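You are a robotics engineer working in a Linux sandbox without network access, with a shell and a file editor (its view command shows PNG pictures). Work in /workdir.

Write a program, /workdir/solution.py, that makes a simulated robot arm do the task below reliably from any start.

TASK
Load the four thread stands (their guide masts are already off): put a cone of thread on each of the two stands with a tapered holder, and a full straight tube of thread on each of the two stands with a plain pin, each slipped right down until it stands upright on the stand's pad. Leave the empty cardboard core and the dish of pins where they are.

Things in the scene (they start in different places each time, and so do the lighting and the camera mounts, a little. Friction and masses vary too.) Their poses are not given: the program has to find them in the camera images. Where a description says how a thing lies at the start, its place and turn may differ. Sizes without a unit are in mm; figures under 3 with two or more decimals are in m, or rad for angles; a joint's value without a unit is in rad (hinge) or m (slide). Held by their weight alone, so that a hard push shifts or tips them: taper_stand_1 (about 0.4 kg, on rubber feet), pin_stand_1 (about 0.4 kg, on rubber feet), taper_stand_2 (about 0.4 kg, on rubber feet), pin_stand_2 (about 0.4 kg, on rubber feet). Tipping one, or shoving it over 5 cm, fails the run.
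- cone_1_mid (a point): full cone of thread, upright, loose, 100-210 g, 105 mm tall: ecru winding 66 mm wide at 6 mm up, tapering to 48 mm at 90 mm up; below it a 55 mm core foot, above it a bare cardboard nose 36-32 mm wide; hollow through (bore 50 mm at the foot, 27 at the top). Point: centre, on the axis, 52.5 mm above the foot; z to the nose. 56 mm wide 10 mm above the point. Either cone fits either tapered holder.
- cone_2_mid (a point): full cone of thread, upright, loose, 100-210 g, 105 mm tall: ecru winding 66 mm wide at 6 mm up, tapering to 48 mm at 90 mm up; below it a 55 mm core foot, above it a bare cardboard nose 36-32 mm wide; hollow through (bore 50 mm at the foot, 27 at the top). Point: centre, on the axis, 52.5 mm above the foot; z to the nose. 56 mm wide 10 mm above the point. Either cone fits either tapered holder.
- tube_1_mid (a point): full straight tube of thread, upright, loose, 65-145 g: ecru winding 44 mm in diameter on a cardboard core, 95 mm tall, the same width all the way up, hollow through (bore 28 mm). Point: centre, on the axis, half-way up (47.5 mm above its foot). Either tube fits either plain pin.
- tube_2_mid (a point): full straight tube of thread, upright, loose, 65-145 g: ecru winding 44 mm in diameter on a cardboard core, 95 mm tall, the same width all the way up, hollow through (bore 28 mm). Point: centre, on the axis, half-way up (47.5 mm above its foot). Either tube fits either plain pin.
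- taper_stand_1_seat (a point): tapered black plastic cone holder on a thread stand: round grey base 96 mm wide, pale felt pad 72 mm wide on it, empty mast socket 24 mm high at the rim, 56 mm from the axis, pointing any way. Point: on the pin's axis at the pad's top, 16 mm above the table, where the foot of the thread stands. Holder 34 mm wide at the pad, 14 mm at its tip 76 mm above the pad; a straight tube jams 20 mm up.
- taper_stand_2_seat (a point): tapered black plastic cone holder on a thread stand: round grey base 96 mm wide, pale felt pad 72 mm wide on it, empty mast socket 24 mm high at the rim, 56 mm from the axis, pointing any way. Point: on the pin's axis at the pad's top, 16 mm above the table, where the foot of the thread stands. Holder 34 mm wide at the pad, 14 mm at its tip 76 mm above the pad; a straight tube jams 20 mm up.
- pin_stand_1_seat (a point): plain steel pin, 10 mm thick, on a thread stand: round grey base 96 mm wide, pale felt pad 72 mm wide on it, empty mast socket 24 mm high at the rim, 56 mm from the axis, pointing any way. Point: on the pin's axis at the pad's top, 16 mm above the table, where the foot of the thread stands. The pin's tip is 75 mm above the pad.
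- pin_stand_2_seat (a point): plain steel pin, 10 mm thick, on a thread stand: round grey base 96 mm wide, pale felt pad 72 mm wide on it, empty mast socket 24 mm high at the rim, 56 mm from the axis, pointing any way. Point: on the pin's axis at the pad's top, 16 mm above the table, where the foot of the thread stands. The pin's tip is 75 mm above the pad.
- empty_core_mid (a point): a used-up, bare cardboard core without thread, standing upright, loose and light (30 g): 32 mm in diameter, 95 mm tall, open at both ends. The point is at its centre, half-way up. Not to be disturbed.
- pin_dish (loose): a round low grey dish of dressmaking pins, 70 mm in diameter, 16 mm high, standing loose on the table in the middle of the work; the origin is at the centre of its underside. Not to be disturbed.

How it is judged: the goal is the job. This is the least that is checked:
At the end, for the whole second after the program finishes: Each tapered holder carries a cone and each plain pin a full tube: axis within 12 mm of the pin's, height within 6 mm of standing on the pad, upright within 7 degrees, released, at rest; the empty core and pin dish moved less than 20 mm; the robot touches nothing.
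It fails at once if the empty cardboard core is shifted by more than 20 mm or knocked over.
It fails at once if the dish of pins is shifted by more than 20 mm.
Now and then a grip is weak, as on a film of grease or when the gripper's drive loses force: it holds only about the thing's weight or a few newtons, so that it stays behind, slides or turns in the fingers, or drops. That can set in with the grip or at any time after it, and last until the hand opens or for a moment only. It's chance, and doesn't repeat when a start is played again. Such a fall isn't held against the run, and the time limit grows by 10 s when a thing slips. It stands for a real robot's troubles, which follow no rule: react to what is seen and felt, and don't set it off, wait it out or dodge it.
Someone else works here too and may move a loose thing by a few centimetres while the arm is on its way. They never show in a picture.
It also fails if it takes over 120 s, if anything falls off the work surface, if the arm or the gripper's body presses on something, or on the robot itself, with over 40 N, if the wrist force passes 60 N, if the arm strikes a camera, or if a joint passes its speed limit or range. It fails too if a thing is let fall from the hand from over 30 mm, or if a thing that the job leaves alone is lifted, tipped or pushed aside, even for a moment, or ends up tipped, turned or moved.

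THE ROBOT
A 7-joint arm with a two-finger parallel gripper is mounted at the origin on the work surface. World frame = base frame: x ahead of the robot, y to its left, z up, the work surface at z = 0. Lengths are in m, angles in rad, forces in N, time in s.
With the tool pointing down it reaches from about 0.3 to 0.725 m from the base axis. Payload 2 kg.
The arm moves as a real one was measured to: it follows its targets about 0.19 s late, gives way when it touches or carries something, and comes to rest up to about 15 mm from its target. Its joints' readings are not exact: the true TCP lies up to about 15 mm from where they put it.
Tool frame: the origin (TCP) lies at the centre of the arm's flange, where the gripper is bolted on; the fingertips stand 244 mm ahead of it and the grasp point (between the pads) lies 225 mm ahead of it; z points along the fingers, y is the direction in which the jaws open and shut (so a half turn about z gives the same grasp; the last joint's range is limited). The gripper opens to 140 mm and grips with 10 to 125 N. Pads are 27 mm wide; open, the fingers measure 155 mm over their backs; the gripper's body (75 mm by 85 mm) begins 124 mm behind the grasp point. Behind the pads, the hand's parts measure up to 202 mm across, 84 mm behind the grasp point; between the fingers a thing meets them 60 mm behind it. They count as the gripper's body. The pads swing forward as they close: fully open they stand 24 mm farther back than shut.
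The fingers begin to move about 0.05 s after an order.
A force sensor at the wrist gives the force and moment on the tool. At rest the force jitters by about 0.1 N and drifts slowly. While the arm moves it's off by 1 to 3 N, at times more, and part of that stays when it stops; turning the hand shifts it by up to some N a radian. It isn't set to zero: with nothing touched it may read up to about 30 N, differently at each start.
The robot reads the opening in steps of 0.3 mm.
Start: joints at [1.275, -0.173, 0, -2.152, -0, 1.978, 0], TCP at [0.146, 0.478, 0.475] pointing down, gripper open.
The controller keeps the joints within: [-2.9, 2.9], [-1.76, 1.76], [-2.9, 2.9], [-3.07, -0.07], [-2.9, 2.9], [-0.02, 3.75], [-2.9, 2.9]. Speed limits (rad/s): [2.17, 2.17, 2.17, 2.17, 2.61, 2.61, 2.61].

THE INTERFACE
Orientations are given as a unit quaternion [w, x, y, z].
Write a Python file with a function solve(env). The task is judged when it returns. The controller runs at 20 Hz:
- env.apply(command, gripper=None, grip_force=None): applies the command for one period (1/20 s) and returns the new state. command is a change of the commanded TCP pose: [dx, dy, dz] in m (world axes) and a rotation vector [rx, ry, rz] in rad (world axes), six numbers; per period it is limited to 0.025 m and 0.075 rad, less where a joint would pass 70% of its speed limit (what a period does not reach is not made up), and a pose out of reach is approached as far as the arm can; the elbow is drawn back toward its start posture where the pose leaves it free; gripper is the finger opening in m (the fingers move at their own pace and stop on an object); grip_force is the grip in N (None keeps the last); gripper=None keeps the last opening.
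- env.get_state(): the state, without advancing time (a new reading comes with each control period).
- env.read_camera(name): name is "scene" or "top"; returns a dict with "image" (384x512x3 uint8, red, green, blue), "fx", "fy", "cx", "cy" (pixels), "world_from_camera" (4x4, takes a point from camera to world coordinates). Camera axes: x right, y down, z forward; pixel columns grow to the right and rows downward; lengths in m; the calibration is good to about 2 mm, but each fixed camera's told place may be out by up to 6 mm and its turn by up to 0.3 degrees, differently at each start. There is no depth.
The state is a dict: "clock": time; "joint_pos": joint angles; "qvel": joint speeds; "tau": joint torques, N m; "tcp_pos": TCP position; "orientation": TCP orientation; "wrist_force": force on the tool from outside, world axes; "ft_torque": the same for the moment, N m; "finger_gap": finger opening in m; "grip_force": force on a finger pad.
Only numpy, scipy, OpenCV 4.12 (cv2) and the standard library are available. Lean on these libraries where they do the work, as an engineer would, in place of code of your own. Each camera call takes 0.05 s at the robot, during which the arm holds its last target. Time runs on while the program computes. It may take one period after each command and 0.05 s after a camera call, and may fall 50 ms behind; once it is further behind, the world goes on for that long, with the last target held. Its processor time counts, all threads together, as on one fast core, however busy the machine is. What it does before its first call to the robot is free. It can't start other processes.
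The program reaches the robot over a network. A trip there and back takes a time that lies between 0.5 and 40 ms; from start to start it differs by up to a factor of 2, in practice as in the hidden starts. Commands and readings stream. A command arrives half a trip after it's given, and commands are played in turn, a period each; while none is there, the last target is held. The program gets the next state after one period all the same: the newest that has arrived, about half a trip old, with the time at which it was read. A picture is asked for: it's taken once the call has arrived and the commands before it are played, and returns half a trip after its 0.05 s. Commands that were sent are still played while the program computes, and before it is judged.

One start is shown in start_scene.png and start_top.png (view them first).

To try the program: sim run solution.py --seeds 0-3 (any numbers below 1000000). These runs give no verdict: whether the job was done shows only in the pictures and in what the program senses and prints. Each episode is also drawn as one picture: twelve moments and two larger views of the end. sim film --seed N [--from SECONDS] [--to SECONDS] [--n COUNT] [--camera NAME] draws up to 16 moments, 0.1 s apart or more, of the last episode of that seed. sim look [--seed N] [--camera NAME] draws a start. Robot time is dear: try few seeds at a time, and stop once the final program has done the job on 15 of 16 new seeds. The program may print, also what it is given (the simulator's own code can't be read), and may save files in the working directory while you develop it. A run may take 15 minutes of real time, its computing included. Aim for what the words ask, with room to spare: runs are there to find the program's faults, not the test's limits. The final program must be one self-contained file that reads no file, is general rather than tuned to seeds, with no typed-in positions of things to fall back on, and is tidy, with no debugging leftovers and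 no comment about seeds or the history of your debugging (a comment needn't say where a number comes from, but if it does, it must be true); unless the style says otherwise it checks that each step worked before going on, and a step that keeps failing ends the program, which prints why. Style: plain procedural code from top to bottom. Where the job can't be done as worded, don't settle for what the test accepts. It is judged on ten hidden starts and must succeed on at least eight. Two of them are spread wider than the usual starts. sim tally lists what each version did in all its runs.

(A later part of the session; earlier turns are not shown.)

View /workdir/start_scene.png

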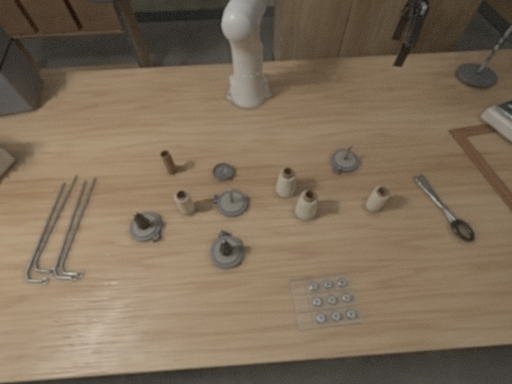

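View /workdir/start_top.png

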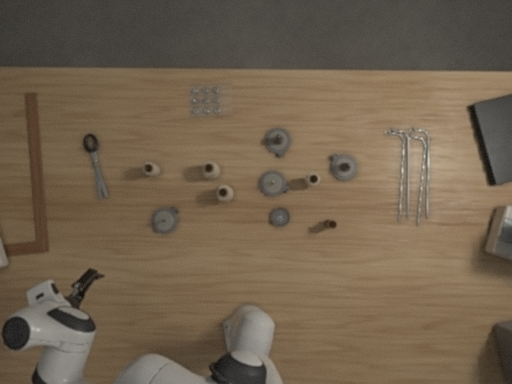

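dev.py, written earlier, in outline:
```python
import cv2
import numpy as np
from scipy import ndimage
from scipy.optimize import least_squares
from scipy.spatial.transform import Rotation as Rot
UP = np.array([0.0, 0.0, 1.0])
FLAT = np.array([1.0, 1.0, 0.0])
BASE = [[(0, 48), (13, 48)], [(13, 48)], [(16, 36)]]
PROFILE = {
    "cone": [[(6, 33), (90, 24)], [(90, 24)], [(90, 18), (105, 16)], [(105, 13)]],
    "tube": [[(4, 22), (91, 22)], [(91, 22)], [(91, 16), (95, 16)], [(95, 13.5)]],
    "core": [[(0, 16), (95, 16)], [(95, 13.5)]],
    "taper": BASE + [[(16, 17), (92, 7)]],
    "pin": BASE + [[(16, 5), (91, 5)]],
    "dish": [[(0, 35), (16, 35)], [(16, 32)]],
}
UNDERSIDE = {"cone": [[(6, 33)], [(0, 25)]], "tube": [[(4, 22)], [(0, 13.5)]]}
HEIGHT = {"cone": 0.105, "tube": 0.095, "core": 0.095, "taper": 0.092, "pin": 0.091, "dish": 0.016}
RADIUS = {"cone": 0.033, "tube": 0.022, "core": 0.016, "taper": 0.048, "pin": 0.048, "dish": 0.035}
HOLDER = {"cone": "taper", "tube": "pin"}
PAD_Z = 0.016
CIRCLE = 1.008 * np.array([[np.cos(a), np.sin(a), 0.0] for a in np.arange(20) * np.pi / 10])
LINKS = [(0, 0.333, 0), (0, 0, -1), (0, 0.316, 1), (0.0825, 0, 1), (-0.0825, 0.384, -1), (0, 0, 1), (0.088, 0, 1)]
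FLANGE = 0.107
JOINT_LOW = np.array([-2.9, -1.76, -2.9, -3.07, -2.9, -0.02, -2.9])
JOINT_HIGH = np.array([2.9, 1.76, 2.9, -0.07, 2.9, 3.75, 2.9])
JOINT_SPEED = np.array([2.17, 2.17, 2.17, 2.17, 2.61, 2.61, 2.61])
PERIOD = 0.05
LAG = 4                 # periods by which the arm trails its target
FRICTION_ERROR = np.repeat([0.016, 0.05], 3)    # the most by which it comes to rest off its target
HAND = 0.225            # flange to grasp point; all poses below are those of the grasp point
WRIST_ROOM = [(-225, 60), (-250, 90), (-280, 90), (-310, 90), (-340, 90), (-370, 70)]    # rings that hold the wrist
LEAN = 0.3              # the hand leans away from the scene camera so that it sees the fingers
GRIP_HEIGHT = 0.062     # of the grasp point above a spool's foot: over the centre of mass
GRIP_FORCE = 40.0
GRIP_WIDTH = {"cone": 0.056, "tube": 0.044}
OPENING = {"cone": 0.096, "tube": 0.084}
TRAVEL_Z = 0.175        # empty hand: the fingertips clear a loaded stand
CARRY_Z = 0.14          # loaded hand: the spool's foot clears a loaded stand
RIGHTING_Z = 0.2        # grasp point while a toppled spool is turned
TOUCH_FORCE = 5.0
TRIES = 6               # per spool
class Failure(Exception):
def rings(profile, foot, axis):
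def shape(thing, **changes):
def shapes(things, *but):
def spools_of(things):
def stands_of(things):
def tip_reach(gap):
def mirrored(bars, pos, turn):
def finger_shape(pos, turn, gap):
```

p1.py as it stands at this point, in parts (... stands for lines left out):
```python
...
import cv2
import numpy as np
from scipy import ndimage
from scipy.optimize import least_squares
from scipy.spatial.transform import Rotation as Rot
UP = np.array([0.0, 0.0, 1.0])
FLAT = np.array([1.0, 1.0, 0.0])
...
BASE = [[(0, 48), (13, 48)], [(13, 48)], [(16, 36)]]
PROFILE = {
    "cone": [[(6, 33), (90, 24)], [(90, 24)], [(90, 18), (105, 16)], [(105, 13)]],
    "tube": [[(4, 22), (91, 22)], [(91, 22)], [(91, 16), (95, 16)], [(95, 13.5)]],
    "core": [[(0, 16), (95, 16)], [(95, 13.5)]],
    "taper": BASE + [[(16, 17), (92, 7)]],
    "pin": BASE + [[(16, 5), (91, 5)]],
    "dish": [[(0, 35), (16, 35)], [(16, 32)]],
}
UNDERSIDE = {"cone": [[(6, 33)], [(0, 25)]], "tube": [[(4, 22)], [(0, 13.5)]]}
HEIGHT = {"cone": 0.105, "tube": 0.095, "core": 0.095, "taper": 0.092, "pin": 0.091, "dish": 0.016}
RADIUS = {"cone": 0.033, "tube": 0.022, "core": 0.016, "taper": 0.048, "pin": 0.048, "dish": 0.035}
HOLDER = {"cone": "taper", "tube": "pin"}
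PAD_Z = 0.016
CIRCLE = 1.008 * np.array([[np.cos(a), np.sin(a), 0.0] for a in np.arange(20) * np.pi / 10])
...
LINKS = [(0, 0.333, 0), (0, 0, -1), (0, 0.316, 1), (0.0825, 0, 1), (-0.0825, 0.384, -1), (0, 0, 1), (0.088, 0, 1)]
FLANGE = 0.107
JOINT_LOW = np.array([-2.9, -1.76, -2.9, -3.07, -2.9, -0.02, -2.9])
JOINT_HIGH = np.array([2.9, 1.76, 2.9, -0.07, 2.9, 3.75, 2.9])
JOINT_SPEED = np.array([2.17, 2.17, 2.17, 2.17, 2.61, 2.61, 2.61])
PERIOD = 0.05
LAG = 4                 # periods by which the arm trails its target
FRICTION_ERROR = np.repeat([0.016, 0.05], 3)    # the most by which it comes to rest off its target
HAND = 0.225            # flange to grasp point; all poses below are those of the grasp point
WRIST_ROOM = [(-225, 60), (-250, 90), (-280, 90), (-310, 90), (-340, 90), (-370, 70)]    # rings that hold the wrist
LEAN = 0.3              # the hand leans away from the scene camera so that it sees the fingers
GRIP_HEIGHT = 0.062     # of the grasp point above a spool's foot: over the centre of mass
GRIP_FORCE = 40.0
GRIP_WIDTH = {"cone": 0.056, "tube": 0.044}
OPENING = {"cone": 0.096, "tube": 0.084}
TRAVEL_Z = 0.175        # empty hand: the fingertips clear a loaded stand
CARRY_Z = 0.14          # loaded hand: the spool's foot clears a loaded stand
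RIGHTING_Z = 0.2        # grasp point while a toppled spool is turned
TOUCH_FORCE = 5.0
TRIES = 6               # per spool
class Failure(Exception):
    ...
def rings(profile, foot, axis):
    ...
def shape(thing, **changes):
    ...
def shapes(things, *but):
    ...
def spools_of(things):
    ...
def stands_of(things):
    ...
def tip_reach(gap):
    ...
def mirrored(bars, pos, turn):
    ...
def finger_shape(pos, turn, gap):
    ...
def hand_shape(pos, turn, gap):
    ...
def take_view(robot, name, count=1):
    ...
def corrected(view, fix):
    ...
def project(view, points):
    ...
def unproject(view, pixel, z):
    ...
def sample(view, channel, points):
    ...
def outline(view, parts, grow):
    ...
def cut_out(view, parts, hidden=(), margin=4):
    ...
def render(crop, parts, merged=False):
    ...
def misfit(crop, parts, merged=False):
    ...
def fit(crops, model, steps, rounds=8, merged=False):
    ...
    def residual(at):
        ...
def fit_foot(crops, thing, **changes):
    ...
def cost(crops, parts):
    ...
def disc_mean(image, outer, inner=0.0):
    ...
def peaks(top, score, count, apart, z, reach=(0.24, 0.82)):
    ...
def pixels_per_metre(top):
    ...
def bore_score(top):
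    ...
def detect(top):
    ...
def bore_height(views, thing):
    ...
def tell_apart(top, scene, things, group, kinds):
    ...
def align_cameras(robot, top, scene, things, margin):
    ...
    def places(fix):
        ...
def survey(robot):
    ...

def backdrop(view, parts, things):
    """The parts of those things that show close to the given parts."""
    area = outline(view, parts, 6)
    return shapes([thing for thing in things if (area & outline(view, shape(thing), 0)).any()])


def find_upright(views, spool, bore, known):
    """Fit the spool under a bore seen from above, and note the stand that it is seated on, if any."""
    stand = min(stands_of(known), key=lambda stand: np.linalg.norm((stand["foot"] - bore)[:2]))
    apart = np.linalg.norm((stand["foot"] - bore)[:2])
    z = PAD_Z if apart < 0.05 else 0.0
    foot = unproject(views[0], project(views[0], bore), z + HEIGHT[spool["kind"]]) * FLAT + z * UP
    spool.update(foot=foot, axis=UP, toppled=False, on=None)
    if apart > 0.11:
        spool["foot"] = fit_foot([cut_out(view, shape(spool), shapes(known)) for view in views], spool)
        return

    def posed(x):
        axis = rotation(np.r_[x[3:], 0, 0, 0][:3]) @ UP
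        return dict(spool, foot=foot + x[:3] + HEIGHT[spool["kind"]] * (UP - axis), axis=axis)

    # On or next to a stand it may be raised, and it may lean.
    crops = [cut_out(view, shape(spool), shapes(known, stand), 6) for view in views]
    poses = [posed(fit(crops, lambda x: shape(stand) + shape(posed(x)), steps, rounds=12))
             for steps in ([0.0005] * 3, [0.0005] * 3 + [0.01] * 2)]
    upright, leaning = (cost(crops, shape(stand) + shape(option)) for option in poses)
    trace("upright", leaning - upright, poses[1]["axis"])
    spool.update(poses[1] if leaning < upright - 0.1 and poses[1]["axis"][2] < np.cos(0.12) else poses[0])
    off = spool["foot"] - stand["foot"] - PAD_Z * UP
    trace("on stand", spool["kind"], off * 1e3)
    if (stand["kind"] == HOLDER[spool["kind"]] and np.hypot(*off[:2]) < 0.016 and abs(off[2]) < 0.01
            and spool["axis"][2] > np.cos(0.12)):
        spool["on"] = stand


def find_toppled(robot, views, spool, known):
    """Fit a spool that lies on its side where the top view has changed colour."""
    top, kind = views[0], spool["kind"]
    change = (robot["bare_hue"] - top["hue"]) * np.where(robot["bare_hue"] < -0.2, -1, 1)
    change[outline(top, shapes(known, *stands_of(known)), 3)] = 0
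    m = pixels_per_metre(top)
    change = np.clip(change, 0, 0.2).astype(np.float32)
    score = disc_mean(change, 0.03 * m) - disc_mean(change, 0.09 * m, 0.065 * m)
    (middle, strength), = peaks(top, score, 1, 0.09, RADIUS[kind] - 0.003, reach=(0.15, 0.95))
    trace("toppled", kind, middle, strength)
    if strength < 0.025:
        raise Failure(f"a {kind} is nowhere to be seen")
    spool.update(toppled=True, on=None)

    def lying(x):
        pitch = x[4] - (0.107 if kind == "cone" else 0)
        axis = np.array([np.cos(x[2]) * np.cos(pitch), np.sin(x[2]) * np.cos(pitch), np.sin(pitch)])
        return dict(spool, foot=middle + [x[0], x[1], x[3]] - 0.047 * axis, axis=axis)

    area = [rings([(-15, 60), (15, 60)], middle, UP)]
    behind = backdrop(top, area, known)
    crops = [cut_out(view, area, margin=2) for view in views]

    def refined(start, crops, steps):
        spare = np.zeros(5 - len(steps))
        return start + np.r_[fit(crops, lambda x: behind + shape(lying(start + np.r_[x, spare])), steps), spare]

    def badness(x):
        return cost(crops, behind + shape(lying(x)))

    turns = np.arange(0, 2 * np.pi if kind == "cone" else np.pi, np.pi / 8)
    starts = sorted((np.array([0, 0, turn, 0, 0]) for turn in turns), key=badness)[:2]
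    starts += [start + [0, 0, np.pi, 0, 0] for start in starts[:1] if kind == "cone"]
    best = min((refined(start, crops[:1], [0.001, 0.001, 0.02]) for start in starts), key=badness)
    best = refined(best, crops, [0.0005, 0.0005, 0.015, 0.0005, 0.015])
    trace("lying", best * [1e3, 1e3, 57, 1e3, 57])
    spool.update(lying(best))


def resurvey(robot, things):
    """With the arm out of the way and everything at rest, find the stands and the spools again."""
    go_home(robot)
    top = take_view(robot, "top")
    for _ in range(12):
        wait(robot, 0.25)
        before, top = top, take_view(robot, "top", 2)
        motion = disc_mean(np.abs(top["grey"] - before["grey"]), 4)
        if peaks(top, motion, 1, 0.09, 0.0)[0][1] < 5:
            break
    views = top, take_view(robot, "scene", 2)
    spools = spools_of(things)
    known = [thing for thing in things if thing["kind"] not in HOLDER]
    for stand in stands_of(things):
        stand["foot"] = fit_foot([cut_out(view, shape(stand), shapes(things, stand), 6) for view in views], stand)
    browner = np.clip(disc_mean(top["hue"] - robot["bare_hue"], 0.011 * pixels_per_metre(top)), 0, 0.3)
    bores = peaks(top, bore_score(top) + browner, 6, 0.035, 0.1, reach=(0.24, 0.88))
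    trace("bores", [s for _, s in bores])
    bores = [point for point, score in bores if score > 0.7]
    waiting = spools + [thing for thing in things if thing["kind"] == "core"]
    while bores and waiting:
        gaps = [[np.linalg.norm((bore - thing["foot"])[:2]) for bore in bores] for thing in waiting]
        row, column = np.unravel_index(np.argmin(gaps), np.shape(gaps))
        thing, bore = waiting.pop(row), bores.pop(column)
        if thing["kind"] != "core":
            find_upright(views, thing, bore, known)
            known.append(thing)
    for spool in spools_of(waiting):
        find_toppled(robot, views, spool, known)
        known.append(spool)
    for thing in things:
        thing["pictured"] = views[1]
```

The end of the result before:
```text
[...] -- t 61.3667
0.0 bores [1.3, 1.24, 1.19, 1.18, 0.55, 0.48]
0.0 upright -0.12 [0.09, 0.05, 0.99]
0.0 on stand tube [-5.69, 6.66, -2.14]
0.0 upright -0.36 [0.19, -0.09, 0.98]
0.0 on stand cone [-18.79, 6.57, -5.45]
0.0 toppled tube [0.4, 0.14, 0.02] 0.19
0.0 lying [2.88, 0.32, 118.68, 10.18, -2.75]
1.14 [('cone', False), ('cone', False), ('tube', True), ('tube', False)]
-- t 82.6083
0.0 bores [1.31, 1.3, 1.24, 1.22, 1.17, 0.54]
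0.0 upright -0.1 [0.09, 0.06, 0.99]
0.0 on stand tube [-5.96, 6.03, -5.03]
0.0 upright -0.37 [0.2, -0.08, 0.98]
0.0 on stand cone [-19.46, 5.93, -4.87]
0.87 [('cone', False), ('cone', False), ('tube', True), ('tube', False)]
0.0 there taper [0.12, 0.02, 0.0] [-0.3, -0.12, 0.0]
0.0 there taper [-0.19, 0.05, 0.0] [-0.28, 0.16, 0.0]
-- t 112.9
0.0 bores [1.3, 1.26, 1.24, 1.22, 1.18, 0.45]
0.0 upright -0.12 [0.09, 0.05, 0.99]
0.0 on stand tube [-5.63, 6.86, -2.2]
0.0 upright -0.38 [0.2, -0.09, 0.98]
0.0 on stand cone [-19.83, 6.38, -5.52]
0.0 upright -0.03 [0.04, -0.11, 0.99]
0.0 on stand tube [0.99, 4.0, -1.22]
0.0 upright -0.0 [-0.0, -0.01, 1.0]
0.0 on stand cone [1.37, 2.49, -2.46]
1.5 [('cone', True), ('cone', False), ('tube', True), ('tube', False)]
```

```bash
cd /workdir; python3 - <<'E'
def rep(a,b):
    global s
    assert s.count(a)==1,(s.count(a),a)
    s=s.replace(a,b)
s=open('p1.py').read()
a=s.index("def find_upright");b=s.index("def find_toppled")
s=s[:a]+'''def nearest_stand(point, things):
    """The stand closest to the point, and the distance from its axis."""
    return min(((stand, np.linalg.norm((stand["foot"] - point)[:2])) for stand in stands_of(things)),
               key=lambda pair: pair[1])


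def find_upright(views, spool, bore, known):
    """Fit the spool under a bore seen from above, and note the stand that it is seated on, if any."""
    stand, apart = nearest_stand(bore, known)
    z = PAD_Z if apart < 0.05 else 0.0
    foot = unproject(views[0], project(views[0], bore), z + HEIGHT[spool["kind"]]) * FLAT + z * UP
    spool.update(foot=foot, axis=UP, toppled=False, on=None)
    if apart > 0.1:
        spool["foot"] = fit_foot([cut_out(view, shape(spool), shapes(known)) for view in views], spool)
        return

    def posed(x):
        axis = rotation(np.r_[x[3:], 0, 0, 0][:3]) @ UP
        return dict(spool, foot=foot + x[:3] + HEIGHT[spool["kind"]] * (UP - axis), axis=axis)

    # On a stand it may be stuck part of the way down; at a stand's rim it may also lean.
    crops = [cut_out(view, shape(spool), shapes(known, stand), 5) for view in views]
    steps = [0.0005] * 3 + [0.01] * 2 * int(apart > 0.03)
    spool.update(posed(fit(crops, lambda x: shape(stand) + shape(posed(x)), steps, rounds=12)))
    off = spool["foot"] - stand["foot"] - PAD_Z * UP
    trace("on stand", spool["kind"], off * 1e3, spool["axis"])
    if stand["kind"] == HOLDER[spool["kind"]] and np.hypot(*off[:2]) < 0.014 and abs(off[2]) < 0.01:
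        spool["on"] = stand
    elif spool["axis"][2] > np.cos(0.12):
        spool.update(foot=spool["foot"] + GRIP_HEIGHT * (spool["axis"] - UP), axis=UP)


'''+s[b:]
rep("if score > 0.7]","if score > (0.65 if nearest_stand(point, things)[1] < 0.03 else 0.8)]")
open('p1.py','w').write(s)
E
cat p1.py p2.py p3.py tail.py > dev.py; python3 - <<'E'
import pickle,cv2,numpy as np
S=pickle.load(open('/workdir/rec/r008.pkl','rb'))['shots']
cv2.imwrite('/workdir/z.png',cv2.resize(np.vstack([S[-3][1]['image'][90:300,60:460],S[-1][1]['image'][90:300,60:460]]),None,fx=3,fy=3,interpolation=cv2.INTER_CUBIC)[...,::-1])
E
sim run dev.py --seeds 10-13 | grep -v -E 'sight|lead|contact|place'
```

View /workdir/z.png

```text
seed 10: ran (64.33 s, 2.38 s of it while the program computed)
  peaks (forces smoothed over 0.04 s; joint_speed as a share of its limit): {'wrist_N': 7.66, 'joint_speed': 0.62}
  printed:
    8.1 touch 3.8
    8.1 pick cone [0.62, 0.17, 0.06, -0.36, 0.3] 0.03
    10.6 there cone [0.06, 0.24, 0.0] [-0.96, 0.66, 0.0]
    10.6 like 0.95 1.0
    12.2 there cone [-0.31, -0.31, 0.0] [-1.33, 0.11, 0.0]
    12.2 like 0.92 1.0
    12.6 grip cone 55.93
    15.7 there taper [0.82, -0.68, 0.0] [1.08, -0.58, 0.0]
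    18.8 seat [1.43, -0.3, -0.33]
    19.4 pick tube [0.58, 0.32, 0.06, -0.46, 0.3] 0.05
    22.8 there tube [-0.08, -0.07, 0.0] [0.53, 0.22, 0.0]
    22.8 like 0.95 1.0
    24.4 there tube [0.11, -0.21, 0.0] [0.72, 0.07, 0.0]
    24.4 like 0.92 1.0
    24.7 grip tube 44.24
    28.2 there pin [0.33, -0.19, 0.0] [-0.41, -0.1, 0.0]
    31.3 seat [1.54, -0.75, -0.34]
    31.9 pick cone [0.67, -0.16, 0.06, 0.43, 0.3] 0.03
    35.9 there cone [0.17, -0.05, 0.0] [-0.77, 0.25, 0.0]
    35.9 like 0.98 1.0
    37.5 there cone [3.7, 1.62, 0.0] [2.77, 1.91, 0.0]
    37.5 like 0.77 1.0
    37.9 grip cone 54.35
    41.6 there taper [0.19, 0.53, 0.0] [-0.38, 0.49, 0.0]
    44.5 seat [1.57, 0.16, -0.02]
    45.1 pick tube [0.4, -0.34, 0.06, 0.43, 0.3] 0.09
    48.2 there tube [0.52, 0.76, 0.0] [0.63, 1.0, 0.0]
    48.2 like 0.93 1.0
    49.7 there tube [2.86, 0.78, 0.0] [3.01, 1.02, 0.0]
    49.7 like 0.87 1.0
    50.1 grip tube 43.29
    53.4 hold 0 [-0.07, -0.11] [[7.44, 0.0], [6.5, -2.49]]
    53.4 there pin [0.06, 0.1, 0.0] [0.42, -0.26, 0.0]
    56.3 seat [0.79, -0.1, 3.61]
    62.1 bores [1.15, 1.06, 0.93, 0.88, 0.85, 0.44]
    62.1 on stand tube [3.05, -2.12, 0.97] [0.0, 0.0, 1.0]
    62.1 on stand tube [-1.79, -0.18, -1.06] [0.0, 0.0, 1.0]
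    62.1 on stand cone [1.22, -0.13, 2.38] [0.0, 0.0, 1.0]
    62.1 on stand cone [0.05, -0.2, -1.56] [0.0, 0.0, 1.0]
    All four stands are seen to be loaded after 62 s.
    saved rec/r010.pkl
seed 11: ran (65.33 s, 2.6 s of it while the program computed)
  peaks (forces smoothed over 0.04 s; joint_speed as a share of its limit): {'wrist_N': 10.8, 'joint_speed': 0.59}
  printed:
    8.5 touch 2.56
    8.5 pick tube [0.57, 0.13, 0.06, -0.17, 0.3] 0.03
    11.5 there tube [0.11, -0.02, 0.0] [0.44, -0.2, 0.0]
    11.5 like 0.99 1.0
    13.0 there tube [0.86, 0.28, 0.0] [1.15, 0.12, 0.0]
    13.0 like 0.88 1.0
    13.4 grip tube 43.61
    16.5 there pin [-0.14, 0.02, 0.0] [0.19, 0.06, 0.0]
    19.7 seat [1.39, -1.15, 0.23]
    20.2 pick cone [0.53, 0.31, 0.06, -0.51, 0.3] 0.08
    23.6 there cone [-0.55, -0.62, 0.0] [-1.74, -1.15, 0.0]
    23.6 like 0.98 1.0
    25.9 there cone [0.74, 0.41, 0.0] [-0.46, -0.13, 0.0]
    25.9 like 0.89 1.0
    26.2 grip cone 54.67
    29.2 there taper [-0.26, -1.15, 0.0] [-0.36, -1.23, 0.0]
    32.2 seat [1.95, -0.5, -0.43]
    32.8 pick tube [0.38, 0.2, 0.06, -0.19, 0.3] 0.04
    35.3 there tube [-1.15, 0.2, 0.0] [-1.17, -0.05, 0.0]
    35.3 like 0.92 1.0
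    37.3 there tube [1.46, -0.46, 0.0] [1.48, -0.61, 0.0]
    37.3 like 0.83 1.0
    37.6 grip tube 43.92
    42.1 there pin [0.12, -0.01, 0.0] [0.37, -0.07, 0.0]
    45.7 seat [1.37, 0.97, 3.01]
    46.3 pick cone [0.41, -0.29, 0.06, 0.39, 0.3] 0.04
    49.6 there cone [1.03, 0.15, 0.0] [-0.04, 0.07, 0.0]
    49.6 like 0.99 1.0
    52.0 there cone [1.0, 0.28, 0.0] [-0.03, 0.21, 0.0]
    52.0 like 0.99 1.0
    52.3 grip cone 55.3
    56.0 there taper [0.15, -0.03, 0.0] [0.21, 0.27, 0.0]
    58.9 seat [1.49, 0.19, 0.48]
    63.3 bores [1.26, 1.19, 1.18, 1.08, 0.81, 0.54]
    63.3 on stand cone [-1.93, -0.11, 0.71] [0.0, 0.0, 1.0]
    63.3 on stand tube [-1.46, -0.42, -7.48] [0.0, 0.0, 1.0]
    63.3 on stand tube [0.64, 2.34, 0.11] [0.0, 0.0, 1.0]
    63.3 on stand cone [7.33, -4.96, 5.7] [0.0, 0.0, 1.0]
    All four stands are seen to be loaded after 63 s.
    saved rec/r012.pkl
seed 12: ran (67.14 s, 2.45 s of it while the program computed)
  peaks (forces smoothed over 0.04 s; joint_speed as a share of its limit): {'wrist_N': 6.98, 'joint_speed': 0.61}
  printed:
    8.5 touch 4.1
    8.5 pick tube [0.48, 0.09, 0.06, -0.2, 0.3] 0.03
    11.8 there tube [-0.28, 0.08, 0.0] [0.05, 0.27, 0.0]
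    11.8 like 0.99 1.0
    13.5 there tube [0.17, -0.05, 0.0] [0.49, 0.14, 0.0]
    13.5 like 0.97 1.0
    13.8 grip tube 43.29
    17.1 there pin [-0.1, 0.05, 0.0] [-0.56, 0.44, 0.0]
    20.6 seat [2.12, 0.69, -0.51]
    21.1 pick cone [0.47, -0.32, 0.06, 0.48, 0.3] 0.04
    23.8 there cone [0.78, 0.51, 0.0] [0.36, -0.11, 0.0]
    23.8 like 0.98 1.0
    25.4 there cone [0.81, 0.33, 0.0] [0.33, -0.32, 0.0]
    25.4 like 0.94 1.0
    25.8 grip cone 55.3
    29.5 there taper [0.07, 0.03, 0.0] [-0.66, 0.23, 0.0]
    32.7 seat [1.26, -0.37, 0.19]
    33.2 pick cone [0.48, 0.35, 0.06, -0.52, 0.3] 0.04
    37.0 there cone [0.02, -0.09, 0.0] [-0.31, -0.19, 0.0]
    37.0 like 1.0 1.0
    38.5 there cone [0.14, -0.21, 0.0] [-0.19, -0.32, 0.0]
    38.5 like 0.99 1.0
    38.9 grip cone 54.98
    42.5 there taper [0.19, 0.03, 0.0] [-0.99, -0.21, 0.0]
    45.6 seat [1.37, -0.51, 0.55]
    46.1 pick tube [0.69, -0.05, 0.06, 0.24, 0.3] 0.03
    49.3 there tube [0.47, 0.28, 0.0] [1.3, 0.34, 0.0]
    49.3 like 0.99 1.0
    50.9 there tube [-0.14, -0.18, 0.0] [0.69, -0.1, 0.0]
    50.9 like 0.89 1.0
    51.2 grip tube 43.61
    52.7 hold 0 [-0.04, -0.04] [[16.02, 0.0], [16.64, 0.87]]
    55.8 hold 0 [-0.01, 0.01] [[3.47, 0.0], [-3.68, -4.29]]
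    55.8 there pin [-0.41, -0.82, 0.0] [-0.03, -0.7, 0.0]
    59.4 seat [0.23, 0.03, 0.01]
    65.3 bores [1.3, 1.2, 1.19, 1.19, 1.09, 0.5]
    65.3 on stand tube [2.17, -0.73, -1.14] [0.0, 0.0, 1.0]
    65.3 on stand tube [2.86, 0.47, -1.45] [0.0, 0.0, 1.0]
    65.3 on stand cone [-1.39, -0.87, -0.82] [0.0, 0.0, 1.0]
    65.3 on stand cone [3.36, -1.61, 1.92] [0.0, 0.0, 1.0]
    All four stands are seen to be loaded after 65 s.
    saved rec/r011.pkl
seed 13: stopped at 120.01 s: out of time (120.01 s, 3.32 s of it while the program computed)
  peaks (forces smoothed over 0.04 s; joint_speed as a share of its limit): {'wrist_N': 15.1, 'joint_speed': 0.69}; upsets: ['cone_1 was moved 32 mm at 3.4 s']
  printed:
    8.3 touch 2.46
    8.3 pick tube [0.51, -0.19, 0.06, 0.27, 0.3] 0.03
    11.5 there tube [-0.04, 0.02, 0.0] [0.05, -0.03, 0.0]
    11.5 like 0.99 1.0
    13.1 there tube [-1.52, -0.6, 0.0] [-1.42, -0.68, 0.0]
    13.1 like 0.96 1.0
    13.4 grip tube 43.92
    16.7 there pin [0.01, -0.07, 0.0] [0.13, 0.25, 0.0]
    19.6 seat [1.23, -0.34, 1.12]
    20.1 pick cone [0.38, 0.2, 0.06, -0.2, 0.3] 0.03
    24.0 there cone [0.67, 0.28, 0.0] [0.64, 0.58, 0.0]
    24.0 like 0.94 1.0
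    24.0 like 0.06 1.0
    Looking again for a cone: a spool next to it had been moved.
    26.3 bores [1.07, 1.05, 1.03, 0.97, 0.62, 0.4]
    26.3 toppled tube [0.57, -0.11, 0.02] 0.08
    26.3 lying [-1.08, 6.06, 17.15, 14.58, 6.71]
    26.3 right tube [0.57, -0.1, 0.04, 0.3, -0.45] [0.48, -0.2, 0.05, 0.3, 1.0]
    32.8 grip [0.22, -0.18, 2.69]
    Looking again for a tube: it had toppled and had to be picked up first.
    47.4 bores [1.08, 1.06, 1.04, 0.98, 0.4, 0.36]
    47.4 toppled tube [0.45, -0.21, 0.02] 0.17
    47.4 lying [6.12, -0.33, 15.68, -0.19, 0.32]
    47.4 right tube [0.46, -0.21, 0.02, 0.28, -0.77] [0.46, -0.22, 0.05, 0.28, 0.8]
    54.0 grip [-1.7, 0.96, 8.01]
    Looking again for a tube: it had toppled and had to be picked up first.
    67.4 bores [1.08, 1.04, 1.04, 0.99, 0.89, 0.41]
    67.4 pick cone [0.39, 0.2, 0.06, -0.05, 0.3] 0.03
    70.8 there cone [0.19, 0.36, 0.0] [0.25, 0.46, 0.0]
    70.8 like 0.98 1.0
    72.7 there cone [0.2, 0.24, 0.0] [0.28, 0.26, 0.0]
    72.7 like 0.98 0.99
    73.1 grip cone 55.3
    76.4 there taper [0.19, -0.15, 0.0] [0.13, -0.43, 0.0]
    79.4 seat [1.23, 0.34, 0.85]
    80.0 pick tube [0.61, 0.14, 0.06, -0.25, 0.3] 0.05
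    83.4 there tube [0.29, -0.22, 0.0] [0.75, -0.46, 0.0]
    83.4 like 0.95 1.0
    84.9 there tube [-0.15, 2.06, 0.0] [0.29, 1.81, 0.0]
    84.9 like 0.86 1.0
    85.3 grip tube 43.92
    89.0 there pin [-0.09, -0.03, 0.0] [-0.08, 0.13, 0.0]
    91.9 seat [0.9, 0.13, -0.16]
    92.4 pick tube [0.47, -0.22, 0.06, 0.29, 0.3] 0.06
    95.5 there tube [-0.04, -0.03, 0.0] [0.35, 0.11, 0.0]
    95.5 like 0.99 1.0
    97.1 there tube [-0.93, -0.26, 0.0] [-0.56, -0.2, 0.0]
    97.1 like 0.97 1.0
    97.4 grip tube 43.92
    100.7 there pin [-0.05, 0.0, 0.0] [-0.09, 0.08, 0.0]
    103.9 seat [1.27, 0.19, 0.87]
    104.5 pick cone [0.46, 0.23, 0.06, -0.29, 0.3] 0.07
    108.2 there cone [1.66, 0.24, 0.0] [1.1, 0.26, 0.0]
    108.2 like 0.86 1.0
    110.2 there cone [0.59, 1.16, 0.0] [0.04, 1.16, 0.0]
    110.2 like 0.9 1.0
    110.5 grip cone 54.67
    115.6 there taper [0.17, 0.09, 0.0] [-0.13, -0.1, 0.0]
seed 10 drawn, picture: /workdir/pics/film_26_10.png
seed 11 drawn, picture: /workdir/pics/film_26_11.png
seed 12 drawn, picture: /workdir/pics/film_26_12.png
seed 13 drawn, picture: /workdir/pics/film_26_13.png
4 run
```

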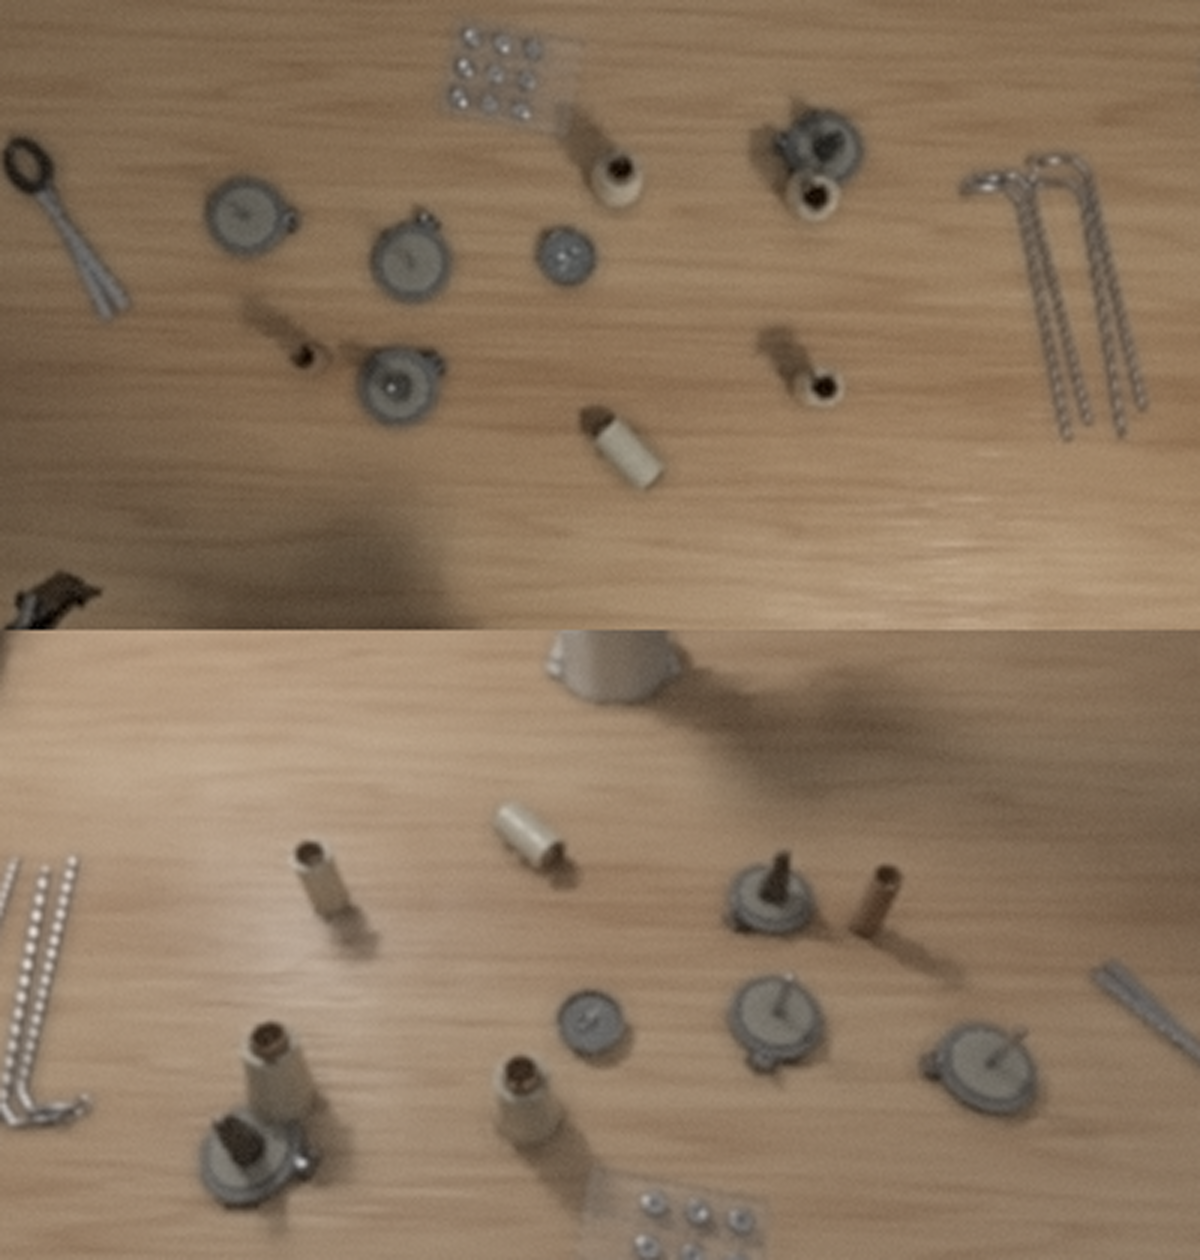

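```bash
cd /workdir; ls rec; sim film --seed 13 --from 22 --to 47 --n 8 --camera top; cat > t12.py <<'E'
import dev,pickle,sys,time,numpy as np,cv2
from dev import *
class Env:
    def __init__(s,sh):s.sh=list(sh)
    def read_camera(s,n):
        return s.sh.pop(0)[1] if len(s.sh)>1 else s.sh[0][1]
dev.trace=lambda *a:None
D=[];ims=[]
for k in (5,6,7,9,10,11,12):
    r=pickle.load(open('rec/r%03d.pkl'%k,'rb'));S=r['shots']
    rb={'env':Env(S[:4]),'camera_fix':{"top": np.zeros(6), "scene": np.zeros(6)}}
    th=survey(rb);rb['env']=Env(S[-4:]);views=take_view(rb,'top',2),take_view(rb,'scene',2);D.append((th,views,rb['bare_hue']))
    row=[]
    for st in stands_of(th):
        for v,s in zip(views,(S[-3],S[-1])):
            uv=project(v,st['foot']+.06*UP)
            row.append(cv2.resize(cv2.getRectSubPix(s[1]['image'],(46,46),tuple(uv)),None,fx=5,fy=5,interpolation=cv2.INTER_CUBIC))
    ims.append(np.hstack(row))
pickle.dump(D,open('data/final.pkl','wb'))
cv2.imwrite('z.png',np.vstack(ims)[...,::-1])
E
python3 t12.py
```

View /workdir/z.png

View /workdir/pics/part_0_13.png

```text
r000.pkl
r001.pkl
r002.pkl
r003.pkl
r004.pkl
r005.pkl
r006.pkl
r007.pkl
r008.pkl
r009.pkl
r010.pkl
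r011.pkl
r012.pkl
picture: /workdir/pics/part_1_13.png
```

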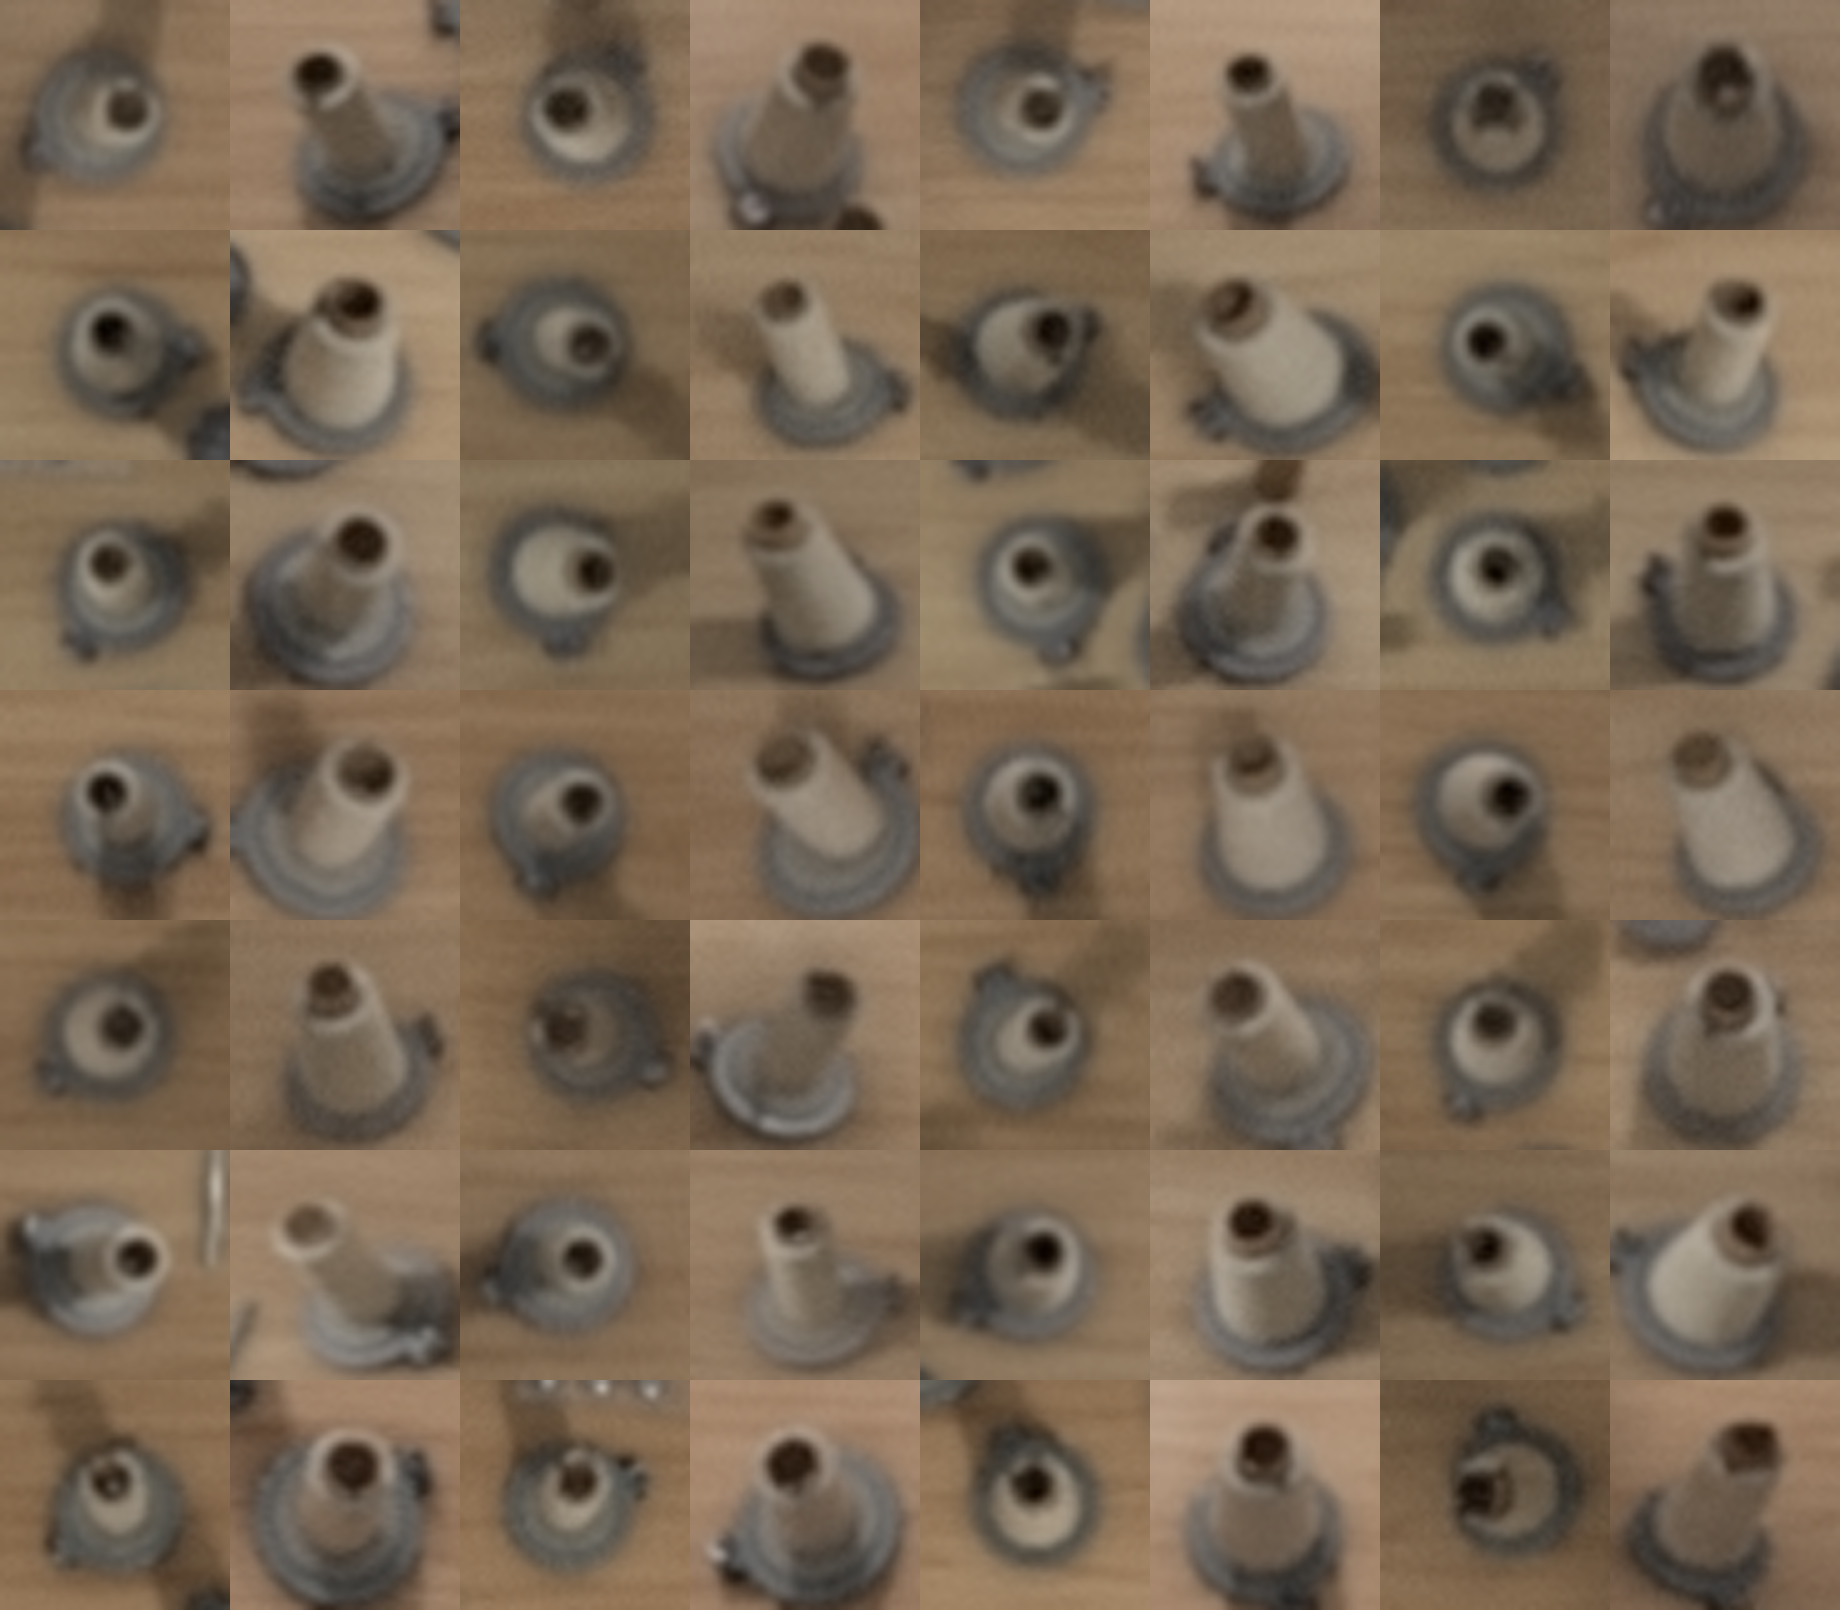

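```text
The path /workdir/pics/part_0_13.png does not exist. Please provide a valid path.
```

```bash
cd /workdir; python3 - <<'E'
def rep(a,b):
    global s
    assert s.count(a)==1,(s.count(a),a)
    s=s.replace(a,b)
s=open('p1.py').read()
rep('''    if stand["kind"] == HOLDER[spool["kind"]] and np.hypot(*off[:2]) < 0.014 and abs(off[2]) < 0.01:
        spool["on"] = stand
''','''    if stand["kind"] == HOLDER[spool["kind"]] and np.hypot(*off[:2]) < 0.018 and off[2] < 0.012:
        spool["on"] = stand
''')
rep('''def find_toppled(robot, views, spool, known):
    """Fit a spool that lies on its side where the top view has changed colour."""''','''def find_fallen(robot, views, spool, known):
    """Find a spool whose bore does not show where the top view has changed colour; most likely it lies on its side."""''')
rep("find_toppled(robot, views, spool, known)\n","find_fallen(robot, views, spool, known)\n")
rep("[(-15, 60), (15, 60)]","[(-15, 60), (15, 60), (80, 30)]")
rep('''    spool.update(lying(best))
''','''    spool.update(lying(best))
    bore = bore_score(top)
    bore[~outline(top, [rings([(80, 35)], middle, UP)], 0)] = -9
    standing = dict(spool)
    find_upright(views, standing, unproject(top, np.array(cv2.minMaxLoc(bore)[3]), 0.1), known)
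    trace("standing - lying", cost(crops, behind + shape(standing)) - badness(best))
    if cost(crops, behind + shape(standing)) < badness(best):
        spool.update(standing)


def spool_tops(robot, top, things):
    """Where upright spools and the core show from above: by their bores, or on a stand by their warmer colour."""
    m = pixels_per_metre(top)
    warmer = top["hue"] - robot["bare_hue"]
    found = []
    for stand in stands_of(things):
        middle = outline(top, [rings([(40, 18), (90, 14)], stand["foot"], UP)], 0)
        trace("warm", warmer[middle].mean())
        if warmer[middle].mean() > 0.1:
            found.append(stand["foot"] + (PAD_Z + 0.1) * UP)
    score = bore_score(top) + np.clip(disc_mean(warmer, 0.011 * m), 0, 0.3)
    for point, strength in peaks(top, score, 8, 0.035, 0.1, reach=(0.24, 0.88)):
        expected = any(np.linalg.norm((point - thing["foot"])[:2]) < 0.01 and not thing.get("toppled") for thing in things)
        if nearest_stand(point, things)[1] > 0.035 and strength > (0.6 if expected else 0.85):
            trace("bore", strength, int(expected))
            found.append(point)
    return found
''')
a=s.index("    browner = ");b=s.index("    waiting = ")
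s=s[:a]+"    bores = spool_tops(robot, top, things)\n"+s[b:]
open('p1.py','w').write(s)
E
cat p1.py p2.py p3.py tail.py > dev.py
cat > t13.py <<'E'
import dev,pickle,sys,time,numpy as np,cv2
from dev import *
class Env:
    def __init__(s,sh):s.sh=list(sh)
    def read_camera(s,n):
        return s.sh.pop(0)[1] if len(s.sh)>1 else s.sh[0][1]
out=[]
def tr(*a):
    if a[0] in('warm','bore'):out.append('%s%.2f'%(a[0][0],a[1]))
    elif a[0]=='on stand':out.append(str(np.round(a[2]).astype(int)))
    elif a[0]!='lead':out.append(str([x if isinstance(x,str) else np.round(x,2).tolist() for x in a]))
dev.trace=tr
for th,views,bare in pickle.load(open('data/final.pkl','rb')):
    for p in spool_tops({'bare_hue':bare},views[0],th)[:4]:
        st=nearest_stand(p,th)[0];find_upright(views,{'kind':'cone' if st['kind']=='taper' else 'tube'},p,th[:5])
    print(*out);out.clear()
for k in (6,8,9):
    S=pickle.load(open('rec/r%03d.pkl'%k,'rb'))['shots']
    rb={'env':Env(S[:4]),'camera_fix':{"top": np.zeros(6), "scene": np.zeros(6)}};th=survey(rb)
    for i,(n,c,q) in enumerate(S):
        if i>4 and n=='scene' and S[i-1][0]=='top':
            rb['env']=Env(S[i-2:i+2]);views=take_view(rb,'top',2),take_view(rb,'scene',2);t=q['state']['clock']
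            tops=spool_tops(rb,views[0],th);known=[x for x in th if x['kind'] not in HOLDER]
            tops=[p for p in tops if min(np.linalg.norm((p-x['foot'])[:2]) for x in th if x['kind']=='core')>.01]
            if len(tops)==4: kind=min(spools_of(th),key=lambda x:np.linalg.norm((x['foot']-tops[-1])[:2]))['kind'];tops=tops[:-1]
            else: kind='tube' if k==8 else 'cone'
            if len(spool_tops(rb,views[0],th)) and not (k==9 and t>100 or k==6 and t>60):
                t0=time.time();find_fallen(rb,views,{'kind':kind},known+[dict(kind='cone',foot=p*FLAT,axis=UP) for p in tops]);out.append('%.2f'%(time.time()-t0))
            print(k,round(t),*out[len([o for o in out if o[0] in 'wb'])//2:]);out.clear()
E
OMP_NUM_THREADS=1 python3 t13.py
```

View /workdir/pics/part_1_13.png

```text
w0.16 w0.17 w0.16 w0.16 b0.88 [3 3 2] [ 1 -1  0] [7 3 1] [-3 -1 -4]
w0.25 w0.15 w0.24 w0.23 b1.16 [1 0 0] [4 1 4] [ 3  2 -1] [ 1 -1 -2]
w0.21 w0.22 w0.23 w0.20 b1.18 [ 0  0 -3] [2 2 0] [ 2 -1 -2] [2 0 3]
w0.22 w0.21 w0.22 w0.24 b1.21 [ 0 -1 -5] [-6  6 -6] [ 3  1 -3] [ 4  2 -1]
w0.15 w0.21 w0.18 w0.16 b0.85 [3 1 3] [ 2 -2  1] [-1  0 -1] [ 0  0 -1]
w0.23 w0.20 w0.29 w0.22 b1.09 [ 3  0 -1] [ 3  1 -1] [0 0 1] [ 3 -2  2]
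w0.17 w0.21 w0.29 w0.32 b1.18 [-1  0 -8] [2 3 0] [-1  0  1] [ 8 -6  5]
6 14 w-0.00 w0.00 w0.00 w-0.00 b1.29 b1.29 b1.18 b1.16 b1.16 ['toppled', 'cone', [0.5, -0.19, 0.03], 0.11] ['lying', [-10.2, -4.26, 30.41, -10.72, 11.49]] ['standing - lying', -0.48] 0.65
6 71 w0.25 w0.15 w0.24 w0.23 b1.16
8 13 w-0.00 w0.00 w0.00 w0.00 b1.30 b1.29 b1.27 b1.21 b1.11 ['toppled', 'tube', [0.57, -0.13, 0.02], 0.08] ['lying', [9.64, 15.87, 33.27, 16.76, -11.2]] ['standing - lying', -0.54] 0.69
8 27 w-0.00 w0.00 w-0.01 w0.00 b1.30 b1.29 b1.27 b1.21 b1.12 ['toppled', 'tube', [0.57, -0.13, 0.02], 0.08] ['lying', [11.03, 16.43, 33.03, 15.61, -8.52]] ['standing - lying', -0.62] 0.75
8 38 w-0.00 w0.00 w-0.01 w0.00 b1.31 b1.29 b1.26 b1.21 b1.11 ['toppled', 'tube', [0.57, -0.13, 0.02], 0.08] ['lying', [7.76, 15.57, 32.87, 13.1, -11.42]] ['standing - lying', -0.56] 0.67
8 49 w-0.00 w0.00 w-0.01 w0.00 b1.30 b1.29 b1.27 b1.21 b1.11 ['toppled', 'tube', [0.57, -0.13, 0.02], 0.08] ['lying', [7.05, 15.25, 32.84, 11.44, -11.43]] ['standing - lying', -0.58] 0.73
8 77 w-0.00 w0.00 w0.31 w0.00 b1.29 b1.26 b1.12 ['toppled', 'tube', [0.72, -0.32, 0.02], 0.19] ['lying', [-2.55, 2.05, 97.14, 4.27, 12.9]] [ 92  11 -18] ['standing - lying', 0.32] 1.03
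9 21 w-0.00 w0.20 w-0.00 w-0.00 b1.30 b1.29 b1.25 b1.15 ['toppled', 'tube', [0.46, 0.34, 0.02], 0.1] ['lying', [6.76, -3.49, 159.08, 14.79, -0.97]] ['standing - lying', -0.78] 0.54
9 44 w0.22 w0.21 w0.00 w-0.00 b1.31 b1.20 ['toppled', 'cone', [0.3, 0.1, 0.03], 0.19] ['lying', [-5.23, 0.49, 177.5, -1.55, 1.0]] ['standing - lying', 1.56] 0.47
9 61 w0.22 w0.21 w-0.00 w-0.01 b1.30 b1.20 ['toppled', 'cone', [0.4, 0.14, 0.03], 0.19] ['lying', [0.52, -2.87, 113.63, -1.53, -1.95]] ['standing - lying', 2.13] 0.63
9 83 w0.22 w0.20 w-0.00 w-0.00 b1.31 b1.31 b1.21 ['toppled', 'cone', [0.51, 0.24, 0.03], 0.12] ['lying', [-6.17, -0.03, 321.45, -1.59, 4.5]] ['standing - lying', -0.7] 1.16
9 113 w0.22 w0.21 w0.22 w0.24 b1.21
```

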